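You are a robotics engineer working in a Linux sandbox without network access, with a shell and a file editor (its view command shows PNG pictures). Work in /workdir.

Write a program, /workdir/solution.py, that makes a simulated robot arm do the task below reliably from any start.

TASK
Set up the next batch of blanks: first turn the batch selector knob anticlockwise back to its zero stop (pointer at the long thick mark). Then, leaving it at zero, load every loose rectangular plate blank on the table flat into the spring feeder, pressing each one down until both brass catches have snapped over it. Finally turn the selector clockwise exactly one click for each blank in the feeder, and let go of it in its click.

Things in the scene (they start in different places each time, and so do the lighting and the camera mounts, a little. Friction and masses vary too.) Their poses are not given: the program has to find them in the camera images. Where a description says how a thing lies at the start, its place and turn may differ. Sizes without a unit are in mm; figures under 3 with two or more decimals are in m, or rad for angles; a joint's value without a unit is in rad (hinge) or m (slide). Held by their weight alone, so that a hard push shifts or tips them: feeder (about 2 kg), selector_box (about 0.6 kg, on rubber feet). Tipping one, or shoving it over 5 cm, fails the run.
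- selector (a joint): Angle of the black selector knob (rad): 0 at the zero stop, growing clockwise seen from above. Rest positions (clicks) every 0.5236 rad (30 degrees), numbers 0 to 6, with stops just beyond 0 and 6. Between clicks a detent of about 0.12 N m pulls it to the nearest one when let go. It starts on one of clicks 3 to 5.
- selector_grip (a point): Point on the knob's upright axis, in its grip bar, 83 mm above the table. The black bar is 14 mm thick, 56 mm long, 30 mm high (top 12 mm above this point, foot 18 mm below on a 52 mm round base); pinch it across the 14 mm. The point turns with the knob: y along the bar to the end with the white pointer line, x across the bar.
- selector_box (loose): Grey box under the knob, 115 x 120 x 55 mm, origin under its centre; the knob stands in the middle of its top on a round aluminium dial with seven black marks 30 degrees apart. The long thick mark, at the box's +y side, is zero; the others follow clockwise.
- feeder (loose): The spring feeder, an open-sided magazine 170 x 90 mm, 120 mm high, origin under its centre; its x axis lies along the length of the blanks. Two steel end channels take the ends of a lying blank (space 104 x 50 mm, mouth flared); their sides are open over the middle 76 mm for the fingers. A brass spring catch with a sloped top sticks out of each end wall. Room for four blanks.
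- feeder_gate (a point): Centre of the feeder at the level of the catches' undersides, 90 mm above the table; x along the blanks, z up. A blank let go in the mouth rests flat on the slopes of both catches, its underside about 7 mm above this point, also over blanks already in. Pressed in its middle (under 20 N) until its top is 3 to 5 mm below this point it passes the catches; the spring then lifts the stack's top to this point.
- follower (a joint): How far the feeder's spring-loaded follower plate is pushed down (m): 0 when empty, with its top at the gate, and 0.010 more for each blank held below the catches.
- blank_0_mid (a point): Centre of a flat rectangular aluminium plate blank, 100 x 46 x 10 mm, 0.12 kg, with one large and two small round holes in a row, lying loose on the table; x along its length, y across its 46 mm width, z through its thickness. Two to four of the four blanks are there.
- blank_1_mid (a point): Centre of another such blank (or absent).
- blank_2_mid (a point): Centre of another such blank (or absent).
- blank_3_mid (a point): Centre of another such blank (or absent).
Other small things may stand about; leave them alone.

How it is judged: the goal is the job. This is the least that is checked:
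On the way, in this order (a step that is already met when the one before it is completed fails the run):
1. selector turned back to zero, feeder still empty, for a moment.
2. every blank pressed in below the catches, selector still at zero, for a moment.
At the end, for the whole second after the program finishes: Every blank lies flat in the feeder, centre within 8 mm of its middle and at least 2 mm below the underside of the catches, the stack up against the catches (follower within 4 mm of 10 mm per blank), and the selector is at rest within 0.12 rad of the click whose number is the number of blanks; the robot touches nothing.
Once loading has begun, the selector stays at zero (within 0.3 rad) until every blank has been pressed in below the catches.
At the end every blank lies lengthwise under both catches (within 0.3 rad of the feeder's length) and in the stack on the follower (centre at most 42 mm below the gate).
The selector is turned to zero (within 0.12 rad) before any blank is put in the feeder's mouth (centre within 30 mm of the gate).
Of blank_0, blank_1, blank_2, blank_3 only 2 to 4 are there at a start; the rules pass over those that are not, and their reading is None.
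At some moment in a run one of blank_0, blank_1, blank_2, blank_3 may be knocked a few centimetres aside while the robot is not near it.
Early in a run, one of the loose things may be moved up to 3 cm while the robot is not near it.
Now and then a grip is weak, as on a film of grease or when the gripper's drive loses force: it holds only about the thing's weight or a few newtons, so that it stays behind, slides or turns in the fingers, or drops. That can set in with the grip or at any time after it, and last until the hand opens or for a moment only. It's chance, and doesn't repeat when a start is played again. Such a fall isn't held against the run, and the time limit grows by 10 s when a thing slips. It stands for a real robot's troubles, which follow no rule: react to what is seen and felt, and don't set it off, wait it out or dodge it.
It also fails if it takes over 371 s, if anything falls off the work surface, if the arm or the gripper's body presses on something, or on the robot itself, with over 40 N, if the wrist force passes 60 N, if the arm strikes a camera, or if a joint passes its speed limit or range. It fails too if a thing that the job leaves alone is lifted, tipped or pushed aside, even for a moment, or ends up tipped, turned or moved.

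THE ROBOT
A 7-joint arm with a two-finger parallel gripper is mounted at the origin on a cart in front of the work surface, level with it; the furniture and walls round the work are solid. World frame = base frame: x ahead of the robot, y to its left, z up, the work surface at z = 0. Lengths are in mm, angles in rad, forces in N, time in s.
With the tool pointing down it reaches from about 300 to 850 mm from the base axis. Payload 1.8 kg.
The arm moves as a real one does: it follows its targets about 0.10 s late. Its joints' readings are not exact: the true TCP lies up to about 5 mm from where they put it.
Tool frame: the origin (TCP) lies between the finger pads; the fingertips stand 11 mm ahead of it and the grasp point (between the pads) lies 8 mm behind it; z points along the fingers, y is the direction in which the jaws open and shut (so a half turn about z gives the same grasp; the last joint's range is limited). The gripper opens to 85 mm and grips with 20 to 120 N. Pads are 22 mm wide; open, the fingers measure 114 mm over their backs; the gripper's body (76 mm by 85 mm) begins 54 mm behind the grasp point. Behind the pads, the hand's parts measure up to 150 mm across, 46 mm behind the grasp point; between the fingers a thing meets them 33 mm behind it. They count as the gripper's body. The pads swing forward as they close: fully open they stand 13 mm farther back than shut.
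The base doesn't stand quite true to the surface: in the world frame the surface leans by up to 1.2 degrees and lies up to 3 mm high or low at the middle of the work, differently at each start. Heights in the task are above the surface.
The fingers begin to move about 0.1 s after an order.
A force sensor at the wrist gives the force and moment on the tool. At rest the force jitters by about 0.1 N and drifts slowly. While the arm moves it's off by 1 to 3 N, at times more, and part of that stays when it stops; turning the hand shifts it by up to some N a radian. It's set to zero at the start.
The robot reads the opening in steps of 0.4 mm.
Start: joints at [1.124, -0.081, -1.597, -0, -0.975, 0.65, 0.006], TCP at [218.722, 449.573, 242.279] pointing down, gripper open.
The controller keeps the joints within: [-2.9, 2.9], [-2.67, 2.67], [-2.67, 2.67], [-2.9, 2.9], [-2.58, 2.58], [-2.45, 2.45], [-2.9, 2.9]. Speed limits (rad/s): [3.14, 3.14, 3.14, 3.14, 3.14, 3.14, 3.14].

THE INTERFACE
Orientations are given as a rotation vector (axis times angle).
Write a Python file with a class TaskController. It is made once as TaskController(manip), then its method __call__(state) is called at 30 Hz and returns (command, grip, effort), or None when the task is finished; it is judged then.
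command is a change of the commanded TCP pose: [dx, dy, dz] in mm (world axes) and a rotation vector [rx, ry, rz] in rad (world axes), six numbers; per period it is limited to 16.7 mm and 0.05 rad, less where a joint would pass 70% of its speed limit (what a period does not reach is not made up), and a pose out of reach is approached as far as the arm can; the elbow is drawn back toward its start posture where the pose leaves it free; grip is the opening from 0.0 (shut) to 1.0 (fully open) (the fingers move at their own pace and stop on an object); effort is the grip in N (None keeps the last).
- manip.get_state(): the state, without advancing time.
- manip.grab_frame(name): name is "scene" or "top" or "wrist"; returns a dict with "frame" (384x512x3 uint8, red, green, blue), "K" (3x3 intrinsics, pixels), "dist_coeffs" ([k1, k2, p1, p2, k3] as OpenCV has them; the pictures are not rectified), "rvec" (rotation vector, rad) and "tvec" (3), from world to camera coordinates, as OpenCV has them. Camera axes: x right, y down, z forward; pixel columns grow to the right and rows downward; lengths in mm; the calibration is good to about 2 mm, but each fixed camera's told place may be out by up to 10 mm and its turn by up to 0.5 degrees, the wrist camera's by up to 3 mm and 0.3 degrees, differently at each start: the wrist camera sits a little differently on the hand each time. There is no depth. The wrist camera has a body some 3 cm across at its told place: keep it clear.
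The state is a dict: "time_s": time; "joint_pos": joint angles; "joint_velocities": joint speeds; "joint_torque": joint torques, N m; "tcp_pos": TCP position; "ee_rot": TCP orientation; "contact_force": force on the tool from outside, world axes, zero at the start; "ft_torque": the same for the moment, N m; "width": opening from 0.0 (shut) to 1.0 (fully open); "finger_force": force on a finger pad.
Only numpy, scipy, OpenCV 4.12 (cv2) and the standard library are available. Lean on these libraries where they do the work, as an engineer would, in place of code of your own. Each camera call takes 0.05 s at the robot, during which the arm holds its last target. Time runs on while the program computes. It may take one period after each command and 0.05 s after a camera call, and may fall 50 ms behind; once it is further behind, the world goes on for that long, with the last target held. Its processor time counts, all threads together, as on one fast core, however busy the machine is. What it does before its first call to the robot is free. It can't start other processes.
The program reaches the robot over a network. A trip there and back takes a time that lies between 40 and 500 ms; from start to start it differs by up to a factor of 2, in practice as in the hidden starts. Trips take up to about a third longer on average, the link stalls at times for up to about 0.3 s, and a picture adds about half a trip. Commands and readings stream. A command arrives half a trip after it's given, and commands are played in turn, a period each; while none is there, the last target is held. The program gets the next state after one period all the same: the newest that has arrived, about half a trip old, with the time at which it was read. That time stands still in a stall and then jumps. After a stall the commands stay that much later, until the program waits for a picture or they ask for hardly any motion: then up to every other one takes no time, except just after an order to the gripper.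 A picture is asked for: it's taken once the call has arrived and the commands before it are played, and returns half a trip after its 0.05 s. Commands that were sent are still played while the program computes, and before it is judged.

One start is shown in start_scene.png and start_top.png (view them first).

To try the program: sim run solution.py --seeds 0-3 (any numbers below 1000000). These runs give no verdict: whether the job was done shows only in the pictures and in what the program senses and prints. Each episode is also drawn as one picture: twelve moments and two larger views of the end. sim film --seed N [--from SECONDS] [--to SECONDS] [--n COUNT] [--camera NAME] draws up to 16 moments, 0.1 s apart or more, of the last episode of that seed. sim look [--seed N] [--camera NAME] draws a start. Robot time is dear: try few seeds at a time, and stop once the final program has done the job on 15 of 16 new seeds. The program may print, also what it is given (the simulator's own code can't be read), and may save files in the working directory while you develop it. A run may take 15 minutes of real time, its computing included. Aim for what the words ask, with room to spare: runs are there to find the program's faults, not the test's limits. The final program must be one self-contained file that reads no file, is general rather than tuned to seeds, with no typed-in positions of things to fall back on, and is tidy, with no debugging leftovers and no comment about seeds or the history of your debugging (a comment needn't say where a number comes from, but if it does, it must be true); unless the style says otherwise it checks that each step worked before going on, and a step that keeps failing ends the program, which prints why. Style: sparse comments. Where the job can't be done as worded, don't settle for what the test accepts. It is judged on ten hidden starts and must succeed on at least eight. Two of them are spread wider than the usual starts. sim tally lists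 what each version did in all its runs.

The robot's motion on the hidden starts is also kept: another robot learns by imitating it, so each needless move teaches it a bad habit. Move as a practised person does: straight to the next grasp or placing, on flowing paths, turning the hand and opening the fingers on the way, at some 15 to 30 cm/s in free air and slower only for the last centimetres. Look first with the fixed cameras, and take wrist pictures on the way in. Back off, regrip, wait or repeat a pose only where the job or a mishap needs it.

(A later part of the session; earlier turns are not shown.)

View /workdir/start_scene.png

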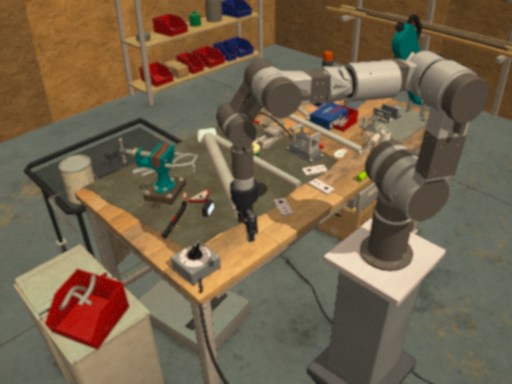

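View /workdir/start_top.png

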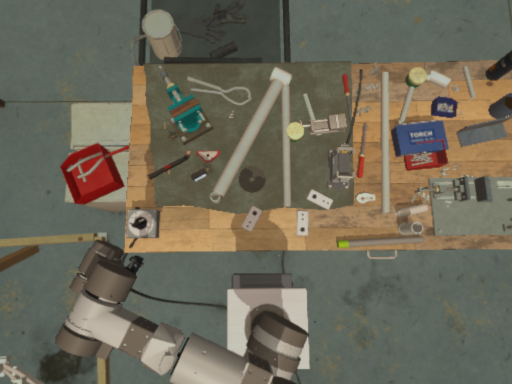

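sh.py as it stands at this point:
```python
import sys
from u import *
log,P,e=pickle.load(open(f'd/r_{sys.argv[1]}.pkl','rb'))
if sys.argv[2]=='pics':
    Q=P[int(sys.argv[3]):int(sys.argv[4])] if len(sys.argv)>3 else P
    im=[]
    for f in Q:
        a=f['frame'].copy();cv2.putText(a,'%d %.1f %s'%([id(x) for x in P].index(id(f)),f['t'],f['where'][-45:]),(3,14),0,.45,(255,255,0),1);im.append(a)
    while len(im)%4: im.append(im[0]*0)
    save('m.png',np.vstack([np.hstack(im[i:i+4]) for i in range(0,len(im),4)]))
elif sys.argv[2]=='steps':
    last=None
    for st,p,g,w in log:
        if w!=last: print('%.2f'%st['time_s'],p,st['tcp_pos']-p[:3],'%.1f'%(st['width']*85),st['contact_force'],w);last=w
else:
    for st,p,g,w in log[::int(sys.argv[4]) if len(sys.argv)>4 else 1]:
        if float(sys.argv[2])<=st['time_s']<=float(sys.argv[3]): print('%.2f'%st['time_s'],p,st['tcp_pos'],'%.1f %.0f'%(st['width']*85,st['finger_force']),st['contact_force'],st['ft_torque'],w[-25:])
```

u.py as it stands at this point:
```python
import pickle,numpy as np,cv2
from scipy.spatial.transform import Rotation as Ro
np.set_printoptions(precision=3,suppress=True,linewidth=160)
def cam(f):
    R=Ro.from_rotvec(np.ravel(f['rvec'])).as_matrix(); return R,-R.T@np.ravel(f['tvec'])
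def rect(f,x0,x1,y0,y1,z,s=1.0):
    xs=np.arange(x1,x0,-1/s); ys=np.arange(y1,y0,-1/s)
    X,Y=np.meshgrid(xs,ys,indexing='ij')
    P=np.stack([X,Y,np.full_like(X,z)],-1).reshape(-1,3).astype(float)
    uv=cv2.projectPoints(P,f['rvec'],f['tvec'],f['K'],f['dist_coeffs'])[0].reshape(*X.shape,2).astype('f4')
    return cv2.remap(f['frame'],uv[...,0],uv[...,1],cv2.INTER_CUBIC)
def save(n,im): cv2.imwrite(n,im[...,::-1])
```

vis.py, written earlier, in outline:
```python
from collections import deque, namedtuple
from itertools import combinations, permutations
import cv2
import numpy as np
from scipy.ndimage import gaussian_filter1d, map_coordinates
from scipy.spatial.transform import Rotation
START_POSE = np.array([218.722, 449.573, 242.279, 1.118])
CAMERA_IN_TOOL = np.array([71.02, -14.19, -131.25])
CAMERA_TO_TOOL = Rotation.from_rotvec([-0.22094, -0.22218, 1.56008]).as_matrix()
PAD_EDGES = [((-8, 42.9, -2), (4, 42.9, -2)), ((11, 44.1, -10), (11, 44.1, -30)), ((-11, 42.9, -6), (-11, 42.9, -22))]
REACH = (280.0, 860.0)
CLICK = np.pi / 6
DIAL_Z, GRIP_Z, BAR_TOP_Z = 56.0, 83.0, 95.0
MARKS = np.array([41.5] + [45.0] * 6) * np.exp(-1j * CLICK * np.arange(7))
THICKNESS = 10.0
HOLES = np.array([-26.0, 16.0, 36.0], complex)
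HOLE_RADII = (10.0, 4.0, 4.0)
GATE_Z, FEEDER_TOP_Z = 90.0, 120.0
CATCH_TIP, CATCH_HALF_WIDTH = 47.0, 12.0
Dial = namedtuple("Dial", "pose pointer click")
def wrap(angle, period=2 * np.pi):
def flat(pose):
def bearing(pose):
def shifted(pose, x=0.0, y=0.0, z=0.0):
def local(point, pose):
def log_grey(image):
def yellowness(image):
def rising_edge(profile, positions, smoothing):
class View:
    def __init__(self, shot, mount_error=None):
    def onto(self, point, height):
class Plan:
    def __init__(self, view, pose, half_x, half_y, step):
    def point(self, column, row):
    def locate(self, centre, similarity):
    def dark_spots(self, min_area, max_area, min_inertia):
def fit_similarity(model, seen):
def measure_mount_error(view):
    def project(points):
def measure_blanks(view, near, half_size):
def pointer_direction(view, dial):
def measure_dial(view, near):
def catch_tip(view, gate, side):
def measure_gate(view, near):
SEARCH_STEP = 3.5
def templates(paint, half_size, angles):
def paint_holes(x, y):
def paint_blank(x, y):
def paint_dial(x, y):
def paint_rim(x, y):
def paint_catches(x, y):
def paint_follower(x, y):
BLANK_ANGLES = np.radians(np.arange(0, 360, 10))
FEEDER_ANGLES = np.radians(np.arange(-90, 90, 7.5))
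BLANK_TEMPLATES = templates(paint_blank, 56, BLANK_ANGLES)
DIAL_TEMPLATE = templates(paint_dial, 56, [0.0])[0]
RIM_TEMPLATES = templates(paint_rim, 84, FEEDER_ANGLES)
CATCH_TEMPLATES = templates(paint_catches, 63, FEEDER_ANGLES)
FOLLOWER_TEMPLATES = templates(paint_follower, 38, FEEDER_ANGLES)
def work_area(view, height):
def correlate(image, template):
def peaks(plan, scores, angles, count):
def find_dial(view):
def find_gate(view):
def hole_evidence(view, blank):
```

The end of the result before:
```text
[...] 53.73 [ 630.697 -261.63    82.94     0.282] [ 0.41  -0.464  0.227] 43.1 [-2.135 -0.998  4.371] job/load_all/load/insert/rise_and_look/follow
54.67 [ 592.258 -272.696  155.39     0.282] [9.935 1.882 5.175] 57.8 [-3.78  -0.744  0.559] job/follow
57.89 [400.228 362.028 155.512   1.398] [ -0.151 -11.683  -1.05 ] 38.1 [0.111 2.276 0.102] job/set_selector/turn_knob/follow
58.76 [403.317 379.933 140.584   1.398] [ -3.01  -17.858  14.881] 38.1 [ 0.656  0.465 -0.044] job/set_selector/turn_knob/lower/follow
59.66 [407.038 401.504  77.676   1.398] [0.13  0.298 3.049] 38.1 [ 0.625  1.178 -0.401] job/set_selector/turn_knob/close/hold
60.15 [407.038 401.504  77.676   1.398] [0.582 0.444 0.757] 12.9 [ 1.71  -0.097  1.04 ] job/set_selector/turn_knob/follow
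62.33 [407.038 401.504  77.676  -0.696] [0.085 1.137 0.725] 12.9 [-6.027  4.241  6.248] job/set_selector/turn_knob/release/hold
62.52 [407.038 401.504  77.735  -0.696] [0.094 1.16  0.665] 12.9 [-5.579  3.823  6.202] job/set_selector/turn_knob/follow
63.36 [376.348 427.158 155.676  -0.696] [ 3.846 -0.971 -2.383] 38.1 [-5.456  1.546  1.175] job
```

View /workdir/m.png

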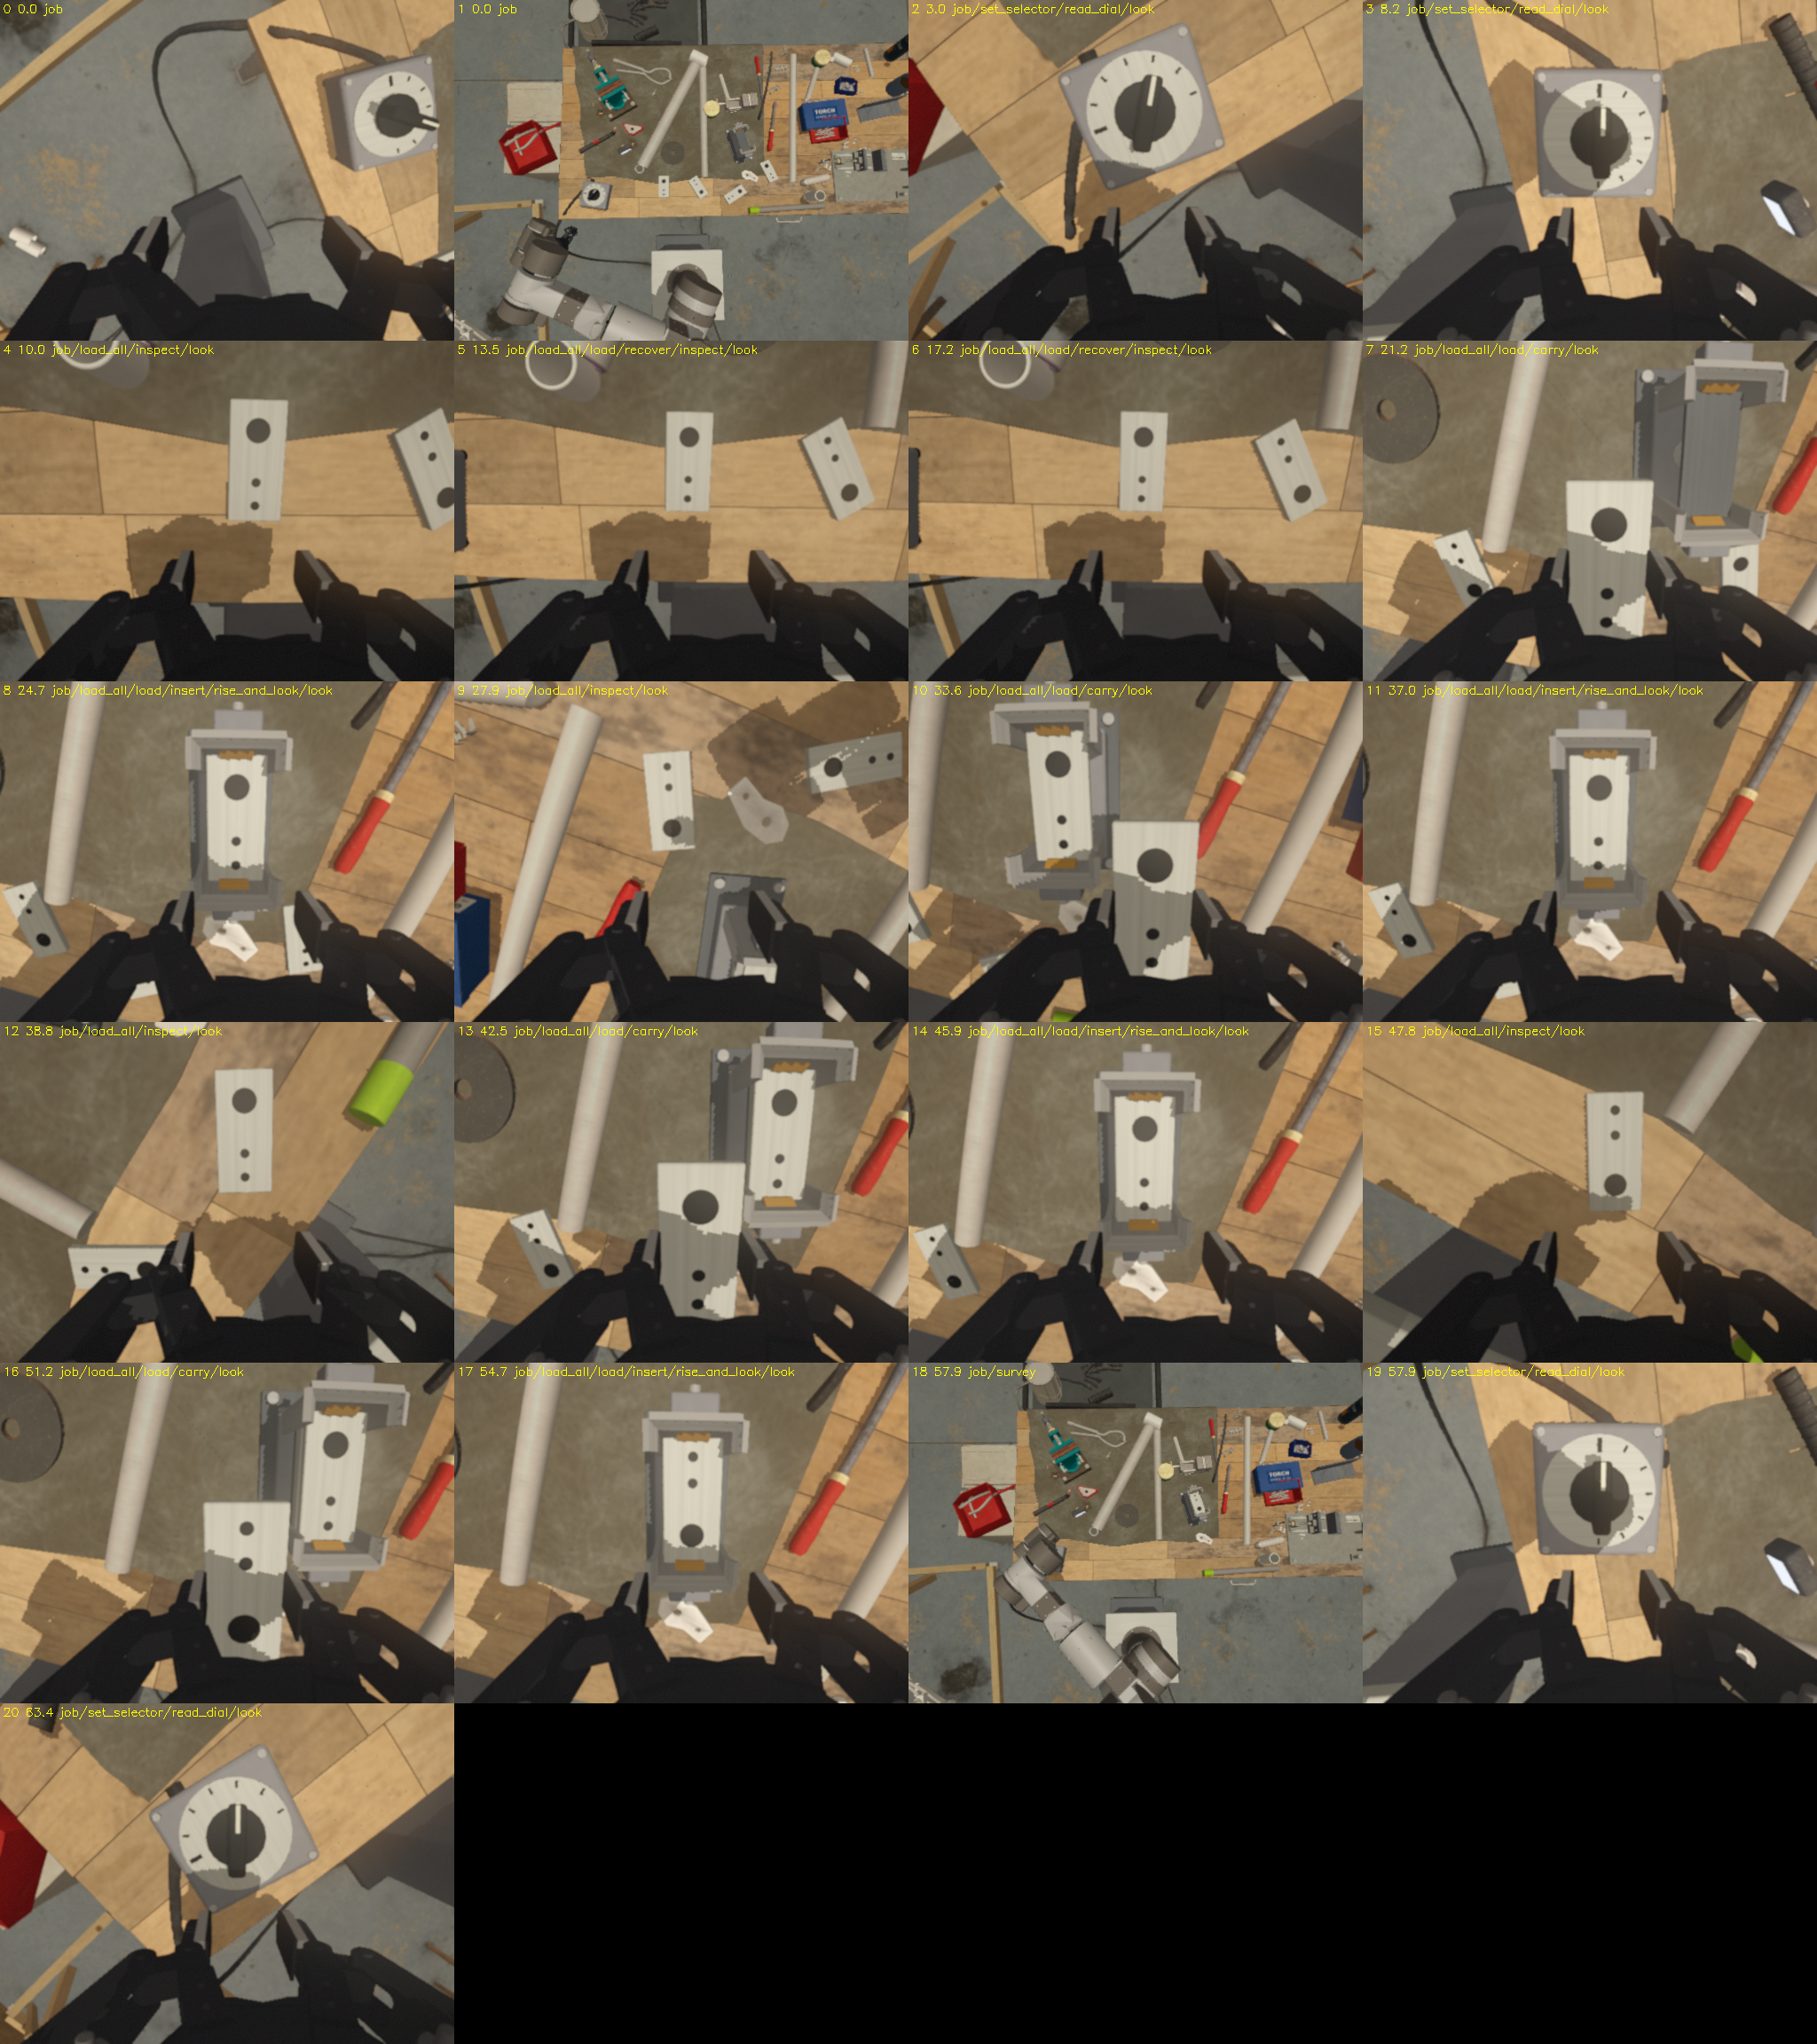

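```bash
cd /workdir; c="cut -c1-125"; python3 sh.py 1330.535 11.6 12.6|$c; echo; python3 sh.py 1330.535 15.3 16.2|$c; echo;python3 sh.py 1330.535 19.0 19.9|$c; for k in 1318.869 1342.085; do python3 sh.py $k steps | grep -B3 recover/release|cut -c1-170; done
python3 -c "
from u import *
from vis import *
import glob
for k in glob.glob('d/r_*'):
  log,P,e=pickle.load(open(k,'rb'))
  for f in P:
    if 'read_dial' in f['where']:
      v=View(f,e);d=measure_dial(v,f['dial']);s,z=Plan(v,d.pose,60,60,.5).dark_spots(5,110,.01)
      i=np.argsort(-wrap(np.angle(s)+1.57));print(d.pose,np.abs(s)[i].round(1),np.degrees(np.angle(s))[i].round(1),z[i].round(1), round(np.degrees(wrap(pointer_direction(v,d.pose)[0]-d.pointer)),1),pointer_direction(v,d.pose)[1])
"
```

```text
11.61 [438.053  97.087   9.808  -0.008] [438.46   97.211  10.422] 57.8 0 [-3.181 -0.162 -0.194] [-0.024  0.039 -0.017] _all/l
11.63 [438.053  97.087   9.808  -0.008] [438.504  97.212  10.413] 57.8 0 [-3.031 -0.163 -0.089] [-0.008  0.035 -0.018] _all/l
11.67 [438.053  97.087   9.808  -0.008] [438.563  97.219  10.414] 57.8 0 [-2.959 -0.459 -0.375] [-0.03   0.024 -0.022] _all/l
11.70 [438.053  97.087   9.808  -0.008] [438.583  97.227  10.404] 55.3 0 [-3.024 -0.406 -0.292] [-0.029  0.03  -0.021] _all/l
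11.74 [438.053  97.087   9.808  -0.008] [438.549  97.227  10.349] 49.6 0 [-2.739 -0.27  -0.237] [-0.008  0.027 -0.013] _all/l
11.77 [438.053  97.087   9.808  -0.008] [438.492  97.13   10.306] 46.0 1 [-2.754 -0.996  1.146] [-0.307  0.011 -0.018] _all/l
11.81 [438.053  97.087   9.808  -0.008] [439.617  97.236  11.348] 43.1 83 [-3.595 -0.963  0.529] [-0.095  0.089 -0.029] _all/
11.83 [438.053  97.087   9.808  -0.008] [440.639  97.696  11.049] 43.1 83 [0.075 0.329 0.787] [ 0.017 -0.246 -0.002] _all/loa
11.88 [438.053  97.087   9.837  -0.008] [440.414  97.637  10.927] 43.1 84 [-2.872 -0.352  6.688] [ 0.119 -0.112 -0.015] oad_a
11.90 [438.053  97.087   9.977  -0.008] [440.388  97.625  10.927] 43.1 83 [-2.202  0.207  4.223] [ 0.084 -0.121 -0.023] oad_a
11.94 [438.053  97.087  10.343  -0.008] [440.377  97.622  10.93 ] 43.1 84 [-2.51  -0.579  5.118] [-0.035 -0.046 -0.034] oad_a
11.97 [438.053  97.087  11.056  -0.008] [440.37   97.617  10.916] 43.1 84 [-2.462 -0.087  4.957] [ 0.061 -0.095 -0.037] oad_a
12.00 [438.053  97.087  12.217  -0.008] [440.369  97.621  10.918] 43.1 83 [-2.103 -0.787  4.446] [ 0.01  -0.086 -0.042] oad_a
12.04 [438.053  97.087  13.866  -0.008] [440.109  97.561  10.702] 44.9 28 [-1.755 -0.347 -0.155] [-0.008 -0.044 -0.018] oad_a
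12.07 [438.053  97.087  16.019  -0.008] [439.135  97.362  10.081] 45.6 8 [-2.708 -0.022  0.053] [-0.001  0.004 -0.008] oad_al
12.11 [438.053  97.087  18.728  -0.008] [438.5    97.229   9.579] 45.6 3 [-3.155 -0.287 -0.398] [ 0.009  0.019 -0.017] oad_al
12.14 [438.053  97.087  22.072  -0.008] [438.212  97.196   9.333] 45.6 3 [-3.208  0.105 -0.405] [ 0.021  0.008 -0.025] oad_al
12.18 [438.061  97.068  26.123  -0.008] [438.17   97.168   9.362] 45.6 3 [-3.396 -0.171 -0.53 ] [ 0.005  0.043 -0.021] oad_al
12.21 [438.117  96.93   30.876  -0.008] [438.284  97.168   9.493] 45.6 3 [-3.191 -0.023 -0.043] [-0.026  0.055 -0.027] oad_al
12.23 [438.305  96.465  36.219  -0.007] [438.299  97.167   9.553] 45.6 3 [-2.9    0.061 -0.207] [ 0.007 -0.01  -0.03 ] oad_al
12.28 [438.733  95.41   41.954  -0.006] [437.759  97.047   9.696] 45.6 3 [-1.989  0.317 -0.835] [ 0.03  -0.076 -0.035] oad_al
12.30 [439.508  93.501  47.817  -0.004] [436.695  96.792  10.091] 45.6 2 [-1.99   0.224 -0.504] [ 0.02  -0.05  -0.009] oad_al
12.34 [440.711  90.536  53.504  -0.002] [434.341  96.261  11.746] 45.6 2 [-2.756 -0.599 -1.498] [-0.008  0.045 -0.008] oad_al
12.37 [442.379  86.425  58.747   0.002] [433.222  96.041  13.364] 45.6 2 [-3.527 -0.311 -1.567] [ 0.012  0.041 -0.018] oad_al
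12.40 [444.498  81.203  63.37    0.007] [432.132  95.834  16.327] 45.6 1 [-3.365 -0.481 -0.828] [ 0.017  0.07  -0.022] oad_al
12.43 [447.003  75.028  67.331   0.013] [431.797  95.707  20.431] 44.2 0 [-3.93  -0.833 -0.915] [-0.015  0.079 -0.01 ] oad_al
12.47 [449.769  68.211  70.726   0.019] [432.765  95.544  27.233] 37.7 0 [-4.191  0.083 -1.244] [-0.013  0.076 -0.016] load/r
12.51 [452.611  61.207  73.692   0.026] [434.398  95.222  33.679] 32.3 0 [-4.222  0.82   1.033] [ 0.026  0.041 -0.011] load/r
12.53 [455.325  54.517  76.309   0.032] [435.388  94.89   37.103] 29.8 0 [-3.843  0.63   0.236] [ 0.042  0.044 -0.018] load/r
12.57 [457.739  48.568  78.589   0.037] [438.095  93.115  45.798] 23.0 0 [-3.133  1.236  0.673] [ 0.064  0.05  -0.008] load/r

15.32 [437.24   96.123   9.89   -0.006] [437.652  96.168  10.405] 55.3 0 [-3.059 -0.129 -0.48 ] [-0.003  0.036 -0.032] _all/l
15.35 [437.24   96.123   9.89   -0.006] [437.655  96.156  10.386] 50.7 0 [-3.043 -0.305 -0.246] [-0.008  0.032 -0.027] _all/l
15.38 [437.24   96.123   9.89   -0.006] [437.618  96.141  10.356] 47.1 0 [-3.092 -0.544 -0.355] [-0.017  0.026 -0.028] _all/l
15.43 [437.24   96.123   9.89   -0.006] [438.668  96.151  11.384] 43.1 83 [-3.448 -1.585  1.339] [-0.083  0.109 -0.024] _all/
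15.45 [437.24   96.123   9.89   -0.006] [439.714  96.577  11.102] 43.1 83 [-0.019  0.264  0.306] [ 0.029 -0.229  0.   ] _all/
15.49 [437.24   96.123   9.919  -0.006] [439.496  96.507  10.968] 43.1 84 [-2.559 -0.384  5.927] [ 0.092 -0.098 -0.031] oad_a
15.53 [437.24   96.123  10.059  -0.006] [439.461  96.493  10.965] 43.1 83 [-2.202 -0.122  4.157] [ 0.04  -0.133 -0.014] oad_a
15.53 [437.24   96.123  10.425  -0.006] [439.465  96.496  10.969] 43.1 83 [-2.146 -0.324  4.252] [-0.011 -0.103 -0.029] oad_a
15.53 [437.24   96.123  11.138  -0.006] [439.465  96.496  10.969] 43.1 83 [-2.146 -0.324  4.252] [-0.011 -0.103 -0.029] oad_a
15.62 [437.24   96.123  12.299  -0.006] [439.463  96.499  10.96 ] 43.1 83 [-2.154 -0.548  4.367] [-0.026 -0.09  -0.036] oad_a
15.66 [437.24   96.123  13.948  -0.006] [439.364  96.466  10.843] 44.6 41 [-2.29   0.081 -0.163] [-0.001 -0.042 -0.031] oad_a
15.69 [437.24   96.123  16.101  -0.006] [438.533  96.315  10.206] 45.6 11 [-2.624  0.121  0.258] [ 0.002 -0.041 -0.013] oad_a
15.72 [437.24   96.123  18.81   -0.006] [437.705  96.143   9.639] 45.6 4 [-3.298 -0.178 -0.356] [-0.01   0.017 -0.011] oad_al
15.75 [437.24   96.123  22.154  -0.006] [437.365  96.091   9.37 ] 45.6 3 [-3.59   0.446 -0.593] [ 0.007  0.034 -0.033] oad_al
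15.79 [437.248  96.103  26.204  -0.006] [437.245  96.075   9.219] 45.6 3 [-3.133  0.261 -0.225] [ 0.04   0.03  -0.012] oad_al
15.81 [437.305  95.962  30.956  -0.005] [437.245  96.064   9.23 ] 45.6 3 [-3.146  0.455 -0.603] [ 0.028  0.041 -0.011] oad_al
15.86 [437.497  95.494  36.296  -0.005] [437.289  96.047   9.314] 45.6 3 [-3.64   0.217 -0.43 ] [ 0.007  0.067 -0.019] oad_al
15.89 [437.932  94.433  42.026  -0.004] [437.304  96.05    9.309] 45.6 3 [-3.517  0.116 -0.35 ] [-0.011  0.069 -0.017] oad_al
15.93 [438.717  92.517  47.882  -0.002] [437.302  96.049   9.333] 45.6 3 [-3.133  0.349 -1.036] [ 0.005 -0.002 -0.038] oad_al
15.95 [439.935  89.547  53.563   0.   ] [437.042  95.995   9.56 ] 45.6 3 [-2.178  0.193 -1.166] [ 0.032 -0.063 -0.027] oad_al
15.99 [441.622  85.432  58.801   0.004] [435.286  95.564  10.932] 45.6 2 [-3.15  -0.451 -1.251] [-0.001  0.003 -0.027] oad_al
16.02 [443.763  80.209  63.419   0.009] [433.696  95.241  12.902] 45.6 2 [-3.578  0.048 -0.909] [ 0.025  0.022 -0.024] oad_al
16.06 [446.293  74.037  67.379   0.015] [432.326  94.994  15.645] 45.6 1 [-3.749 -0.901 -2.266] [ 0.027  0.053 -0.019] oad_al
16.08 [449.112  67.159  70.8     0.021] [431.708  94.848  18.39 ] 45.6 0 [-4.092 -0.984 -1.965] [-0.023  0.08  -0.014] oad_al
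16.12 [452.082  59.914  73.865   0.028] [431.926  94.718  24.5  ] 39.5 0 [-4.332 -0.49  -2.109] [-0.008  0.089 -0.018] load/r
16.15 [455.029  52.723  76.683   0.035] [432.806  94.618  28.973] 35.6 0 [-3.961  0.253 -1.214] [ 0.003  0.067 -0.025] load/r
16.18 [457.787  45.997  79.268   0.041] [434.534  94.215  35.567] 30.5 0 [-4.549  1.385 -0.552] [ 0.034  0.044 -0.022] load/r

19.02 [437.147  95.232   9.686  -0.004] [437.565  95.274  10.204] 54.3 0 [-3.105 -0.496 -0.093] [-0.021  0.022 -0.022] _all/l
19.05 [437.147  95.232   9.686  -0.004] [437.565  95.266  10.193] 50.7 0 [-2.85  -0.213 -0.414] [-0.01   0.036 -0.03 ] _all/l
19.09 [437.147  95.232   9.686  -0.004] [437.515  95.182  10.267] 44.9 28 [-3.546 -2.116 27.819] [-0.701 -0.058 -0.014] _all/
19.12 [437.147  95.232   9.686  -0.004] [438.628  95.272  11.21 ] 43.1 83 [-3.951 -1.782 -0.084] [-0.086  0.09  -0.019] _all/
19.15 [437.147  95.232   9.686  -0.004] [439.675  95.698  10.936] 43.1 83 [-0.135  0.034 -0.368] [ 0.038 -0.224 -0.007] _all/
19.19 [437.147  95.232   9.716  -0.004] [439.447  95.624  10.794] 43.1 84 [-2.818 -0.202  4.985] [ 0.082 -0.081 -0.028] oad_a
19.22 [437.147  95.232   9.856  -0.004] [439.417  95.607  10.789] 43.1 84 [-2.166  0.02   3.713] [ 0.057 -0.105 -0.019] oad_a
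19.25 [437.147  95.232  10.221  -0.004] [439.406  95.606  10.79 ] 43.1 84 [-2.442 -0.608  5.134] [-0.058 -0.048 -0.039] oad_a
19.29 [437.147  95.232  10.934  -0.004] [439.398  95.603  10.78 ] 43.1 84 [-2.459  0.204  5.365] [ 0.045 -0.057 -0.024] oad_a
19.32 [437.147  95.232  12.096  -0.004] [439.406  95.607  10.781] 43.1 84 [-2.397 -0.305  5.964] [-0.024 -0.037 -0.031] oad_a
19.35 [437.147  95.232  13.745  -0.004] [439.403  95.604  10.777] 43.1 84 [-2.751  0.05   6.568] [ 0.    -0.002 -0.02 ] oad_a
19.39 [437.147  95.232  15.897  -0.004] [439.407  95.603  10.779] 43.1 84 [-2.63  -0.189  6.714] [-0.01  -0.012 -0.022] oad_a
19.42 [437.147  95.232  18.606  -0.004] [439.404  95.605  10.776] 43.1 84 [-2.651 -0.295  6.68 ] [-0.006 -0.014 -0.024] oad_a
19.46 [437.147  95.232  21.951  -0.004] [439.406  95.605  10.778] 43.1 84 [-2.555 -0.046  6.841] [ 0.004 -0.028 -0.009] oad_a
19.48 [437.154  95.214  26.002  -0.004] [439.403  95.605  10.777] 43.1 84 [-2.628 -0.477  6.677] [-0.009  0.004 -0.012] oad_a
19.52 [437.209  95.08   30.758  -0.004] [439.406  95.607  10.777] 43.1 84 [-2.693 -0.291  6.801] [ 0.009 -0.003 -0.005] oad_a
19.56 [437.397  94.624  36.107  -0.003] [439.403  95.605  10.776] 43.1 84 [-2.729 -0.227  6.617] [ 0.013 -0.019 -0.028] oad_a
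19.59 [437.826  93.582  41.853  -0.002] [439.406  95.608  10.799] 43.1 83 [-2.248 -0.189  2.646] [ 0.016 -0.081 -0.013] oad_a
19.62 [438.603  91.692  47.729  -0.   ] [438.995  95.516  10.857] 43.1 83 [-1.521  0.119 -1.015] [ 0.022 -0.13  -0.023] oad_a
19.66 [439.814  88.751  53.433   0.002] [435.982  94.877  11.687] 43.1 83 [-4.08  -0.313 -2.208] [ 0.006  0.031 -0.017] oad_a
19.68 [441.495  84.666  58.694   0.006] [433.872  94.404  12.962] 43.1 83 [-5.008 -0.933 -2.459] [-0.037  0.097 -0.018] oad_a
19.73 [443.632  79.471  63.336   0.011] [431.518  93.887  16.422] 43.1 83 [-4.106 -0.364 -2.809] [-0.044  0.098 -0.009] oad_a
19.76 [446.162  73.323  67.315   0.016] [430.749  93.734  20.444] 43.1 83 [-3.565 -0.455 -2.603] [-0.007  0.124 -0.018] oad_a
19.78 [448.985  66.463  70.751   0.023] [430.91   93.614  24.292] 43.1 83 [-3.209 -1.387 -2.211] [-0.005  0.115 -0.035] oad_a
19.82 [451.989  59.164  73.852   0.03 ] [432.554  93.191  32.155] 43.1 83 [-2.719 -0.327 -1.875] [ 0.024  0.094 -0.012] oad_a
19.86 [455.075  51.663  76.8     0.036] [434.798  92.381  39.246] 43.1 83 [-3.601  0.379 -2.202] [ 0.067  0.078 -0.025] oad_a
19.89 [458.182  44.114  79.71    0.043] [437.444  90.725  46.478] 43.1 83 [-3.328  1.993 -0.831] [ 0.097  0.061 -0.015] oad_a
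38.13 [432.78  100.823  73.828  -0.515] [-16.884  12.35   21.43 ] 57.8 [ 2.656 -5.392  0.077] job/load_all/load/pick/lower/follow
39.02 [449.952  87.315  11.688  -0.506] [0.573 0.338 2.163] 57.8 [ 3.541 -4.991 -0.287] job/load_all/load/pick/close/hold
39.47 [449.952  87.315  11.718  -0.506] [2.435 0.328 1.079] 43.1 [ 3.879 -4.817  3.144] job/load_all/load/carry/follow
40.06 [455.657  55.036  71.633  -0.482] [-11.035  30.886 -43.998] 37.0 [ 2.04  -4.308 -1.607] job/load_all/load/recover/release/hold
21.38 [ 443.093 -160.365   68.62    -1.553] [ 4.811 27.131 26.796] 57.8 [-1.92   0.605 -0.113] job/load_all/load/pick/lower/follow
22.27 [ 439.171 -182.242    7.201   -1.539] [0.179 0.375 3.678] 57.8 [-1.994  0.12   0.066] job/load_all/load/pick/close/hold
22.78 [ 439.171 -182.242    7.23    -1.539] [ 2.324 -1.041  1.128] 42.8 [-1.221 -0.06   5.635] job/load_all/load/carry/follow
23.42 [ 455.278 -193.056   93.604   -1.362] [-21.629  13.007 -73.136] 37.0 [-2.412  0.816 -0.955] job/load_all/load/recover/release/hold
--
43.60 [448.639  51.949  71.726  -0.726] [-10.623  15.462  23.769] 57.8 [-1.562 -0.449 -0.028] job/load_all/load/pick/lower/follow
44.50 [460.637  33.885   4.929  -0.758] [-0.844 -0.012  9.25 ] 57.8 [-1.87  -0.406 -0.291] job/load_all/load/pick/close/hold
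45.07 [460.637  33.885   4.959  -0.758] [2.605 0.226 1.653] 43.5 [-2.083  0.97  12.379] job/load_all/load/carry/follow
45.83 [499.414 -14.964  94.315  -0.606] [-42.993  48.165 -67.57 ] 35.6 [-3.825  0.083 -0.83 ] job/load_all/load/recover/release/hold
[408.405 416.473  53.685   1.577] [41.8 44.9 68.9 44.9 45.  45.  43.7 44.9] [   0.1  -30.   -45.5  -60.1  -90.1 -120.  -150.1 -179.9] [7.3 4.3 3.3 4.2 4.3 4.4 4.1 4.6] -0.4 1.3984479
[409.737 415.766  52.748   1.575] [41.8 44.9 44.9 45.  45.1 45.2 44.8] [   0.2  -30.   -60.2  -90.1 -120.  -150.  -179.9] [7.4 4.5 4.5 4.2 4.5 4.8 3.9] 0.8 1.4968228
[409.807 415.901  52.807   1.576] [41.5 44.9 45.  45.1 45.1 45.1 44.7] [   0.3  -30.   -60.   -90.2 -120.  -150.1  180. ] [7.3 4.4 4.4 4.4 4.8 5.  4.3] 0.7 1.4859627
[408.309 416.995  52.73    1.575] [41.7 44.9 45.  45.2 45.3 43.9 45.3] [   0.3  -30.   -60.2  -90.2 -120.1 -150.1 -179.7] [7.3 4.7 4.4 4.4 4.7 4.1 4.3] -1.3 1.326277
[384.524 435.011  55.93    1.61 ] [41.3 45.1 45.2 44.9 45.2 45.2 44.6] [   0.3  -30.1  -59.9  -90.2 -119.9 -150.   179.8] [6.9 4.7 4.4 4.5 4.5 5.4 4.4] -1.2 1.3752364
[384.527 433.641  58.16    1.61 ] [42.  44.8 44.9 44.5 44.6 44.8 45.9] [  -0.5  -30.3  -60.   -90.2 -119.6 -149.7 -179.9] [7.1 4.4 4.5 4.  4.5 5.3 3.8] -1.3 1.4455228
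[384.657 433.892  56.674   1.605] [41.9 44.8 45.  44.6 45.2 45.1] [  -0.   -30.1  -60.   -90.3 -119.8 -149.7] [8.  4.7 4.5 4.6 4.5 5.1] -0.9 1.4235591
[384.726 435.268  56.996   1.609] [38.6 45.  44.9 44.8 45.2 45.2 44.9] [   0.2  -30.   -60.   -90.3 -119.6 -149.7  179.6] [3.5 4.3 4.4 4.4 4.8 6.  4.3] -0.2 1.375193
[407.101 402.982  51.144   1.396] [42.  44.7 44.7 45.  45.1 44.9 45.1] [  -0.1  -30.2  -60.   -90.1 -119.9 -149.9 -179.9] [8.3 4.7 5.2 4.2 4.8 5.8 4.5] 1.0 0.92375124
[407.099 401.388  50.549   1.398] [41.8 44.9 44.7 44.9 45.1 44.9 45.1] [  -0.1  -30.1  -60.   -90.2 -119.9 -150.  -179.8] [8.7 4.5 5.  4.8 4.5 5.1 4. ] -3.1 0.83040863
[407.038 401.504  50.676   1.398] [41.9 44.8 44.8 44.8 45.  45.1 45. ] [  -0.1  -30.2  -59.9  -90.1 -119.9 -150.  -179.8] [8.  4.5 5.7 4.6 4.8 3.8 4.7] -3.1 0.90201724
[406.896 403.298  51.004   1.396] [41.9 44.8 44.9 44.9 45.1 44.9 45.1] [   0.   -30.3  -60.   -90.  -119.8 -150.  -179.9] [7.6 4.6 4.5 4.6 4.5 4.6 4.4] 2.0 0.9675385
```

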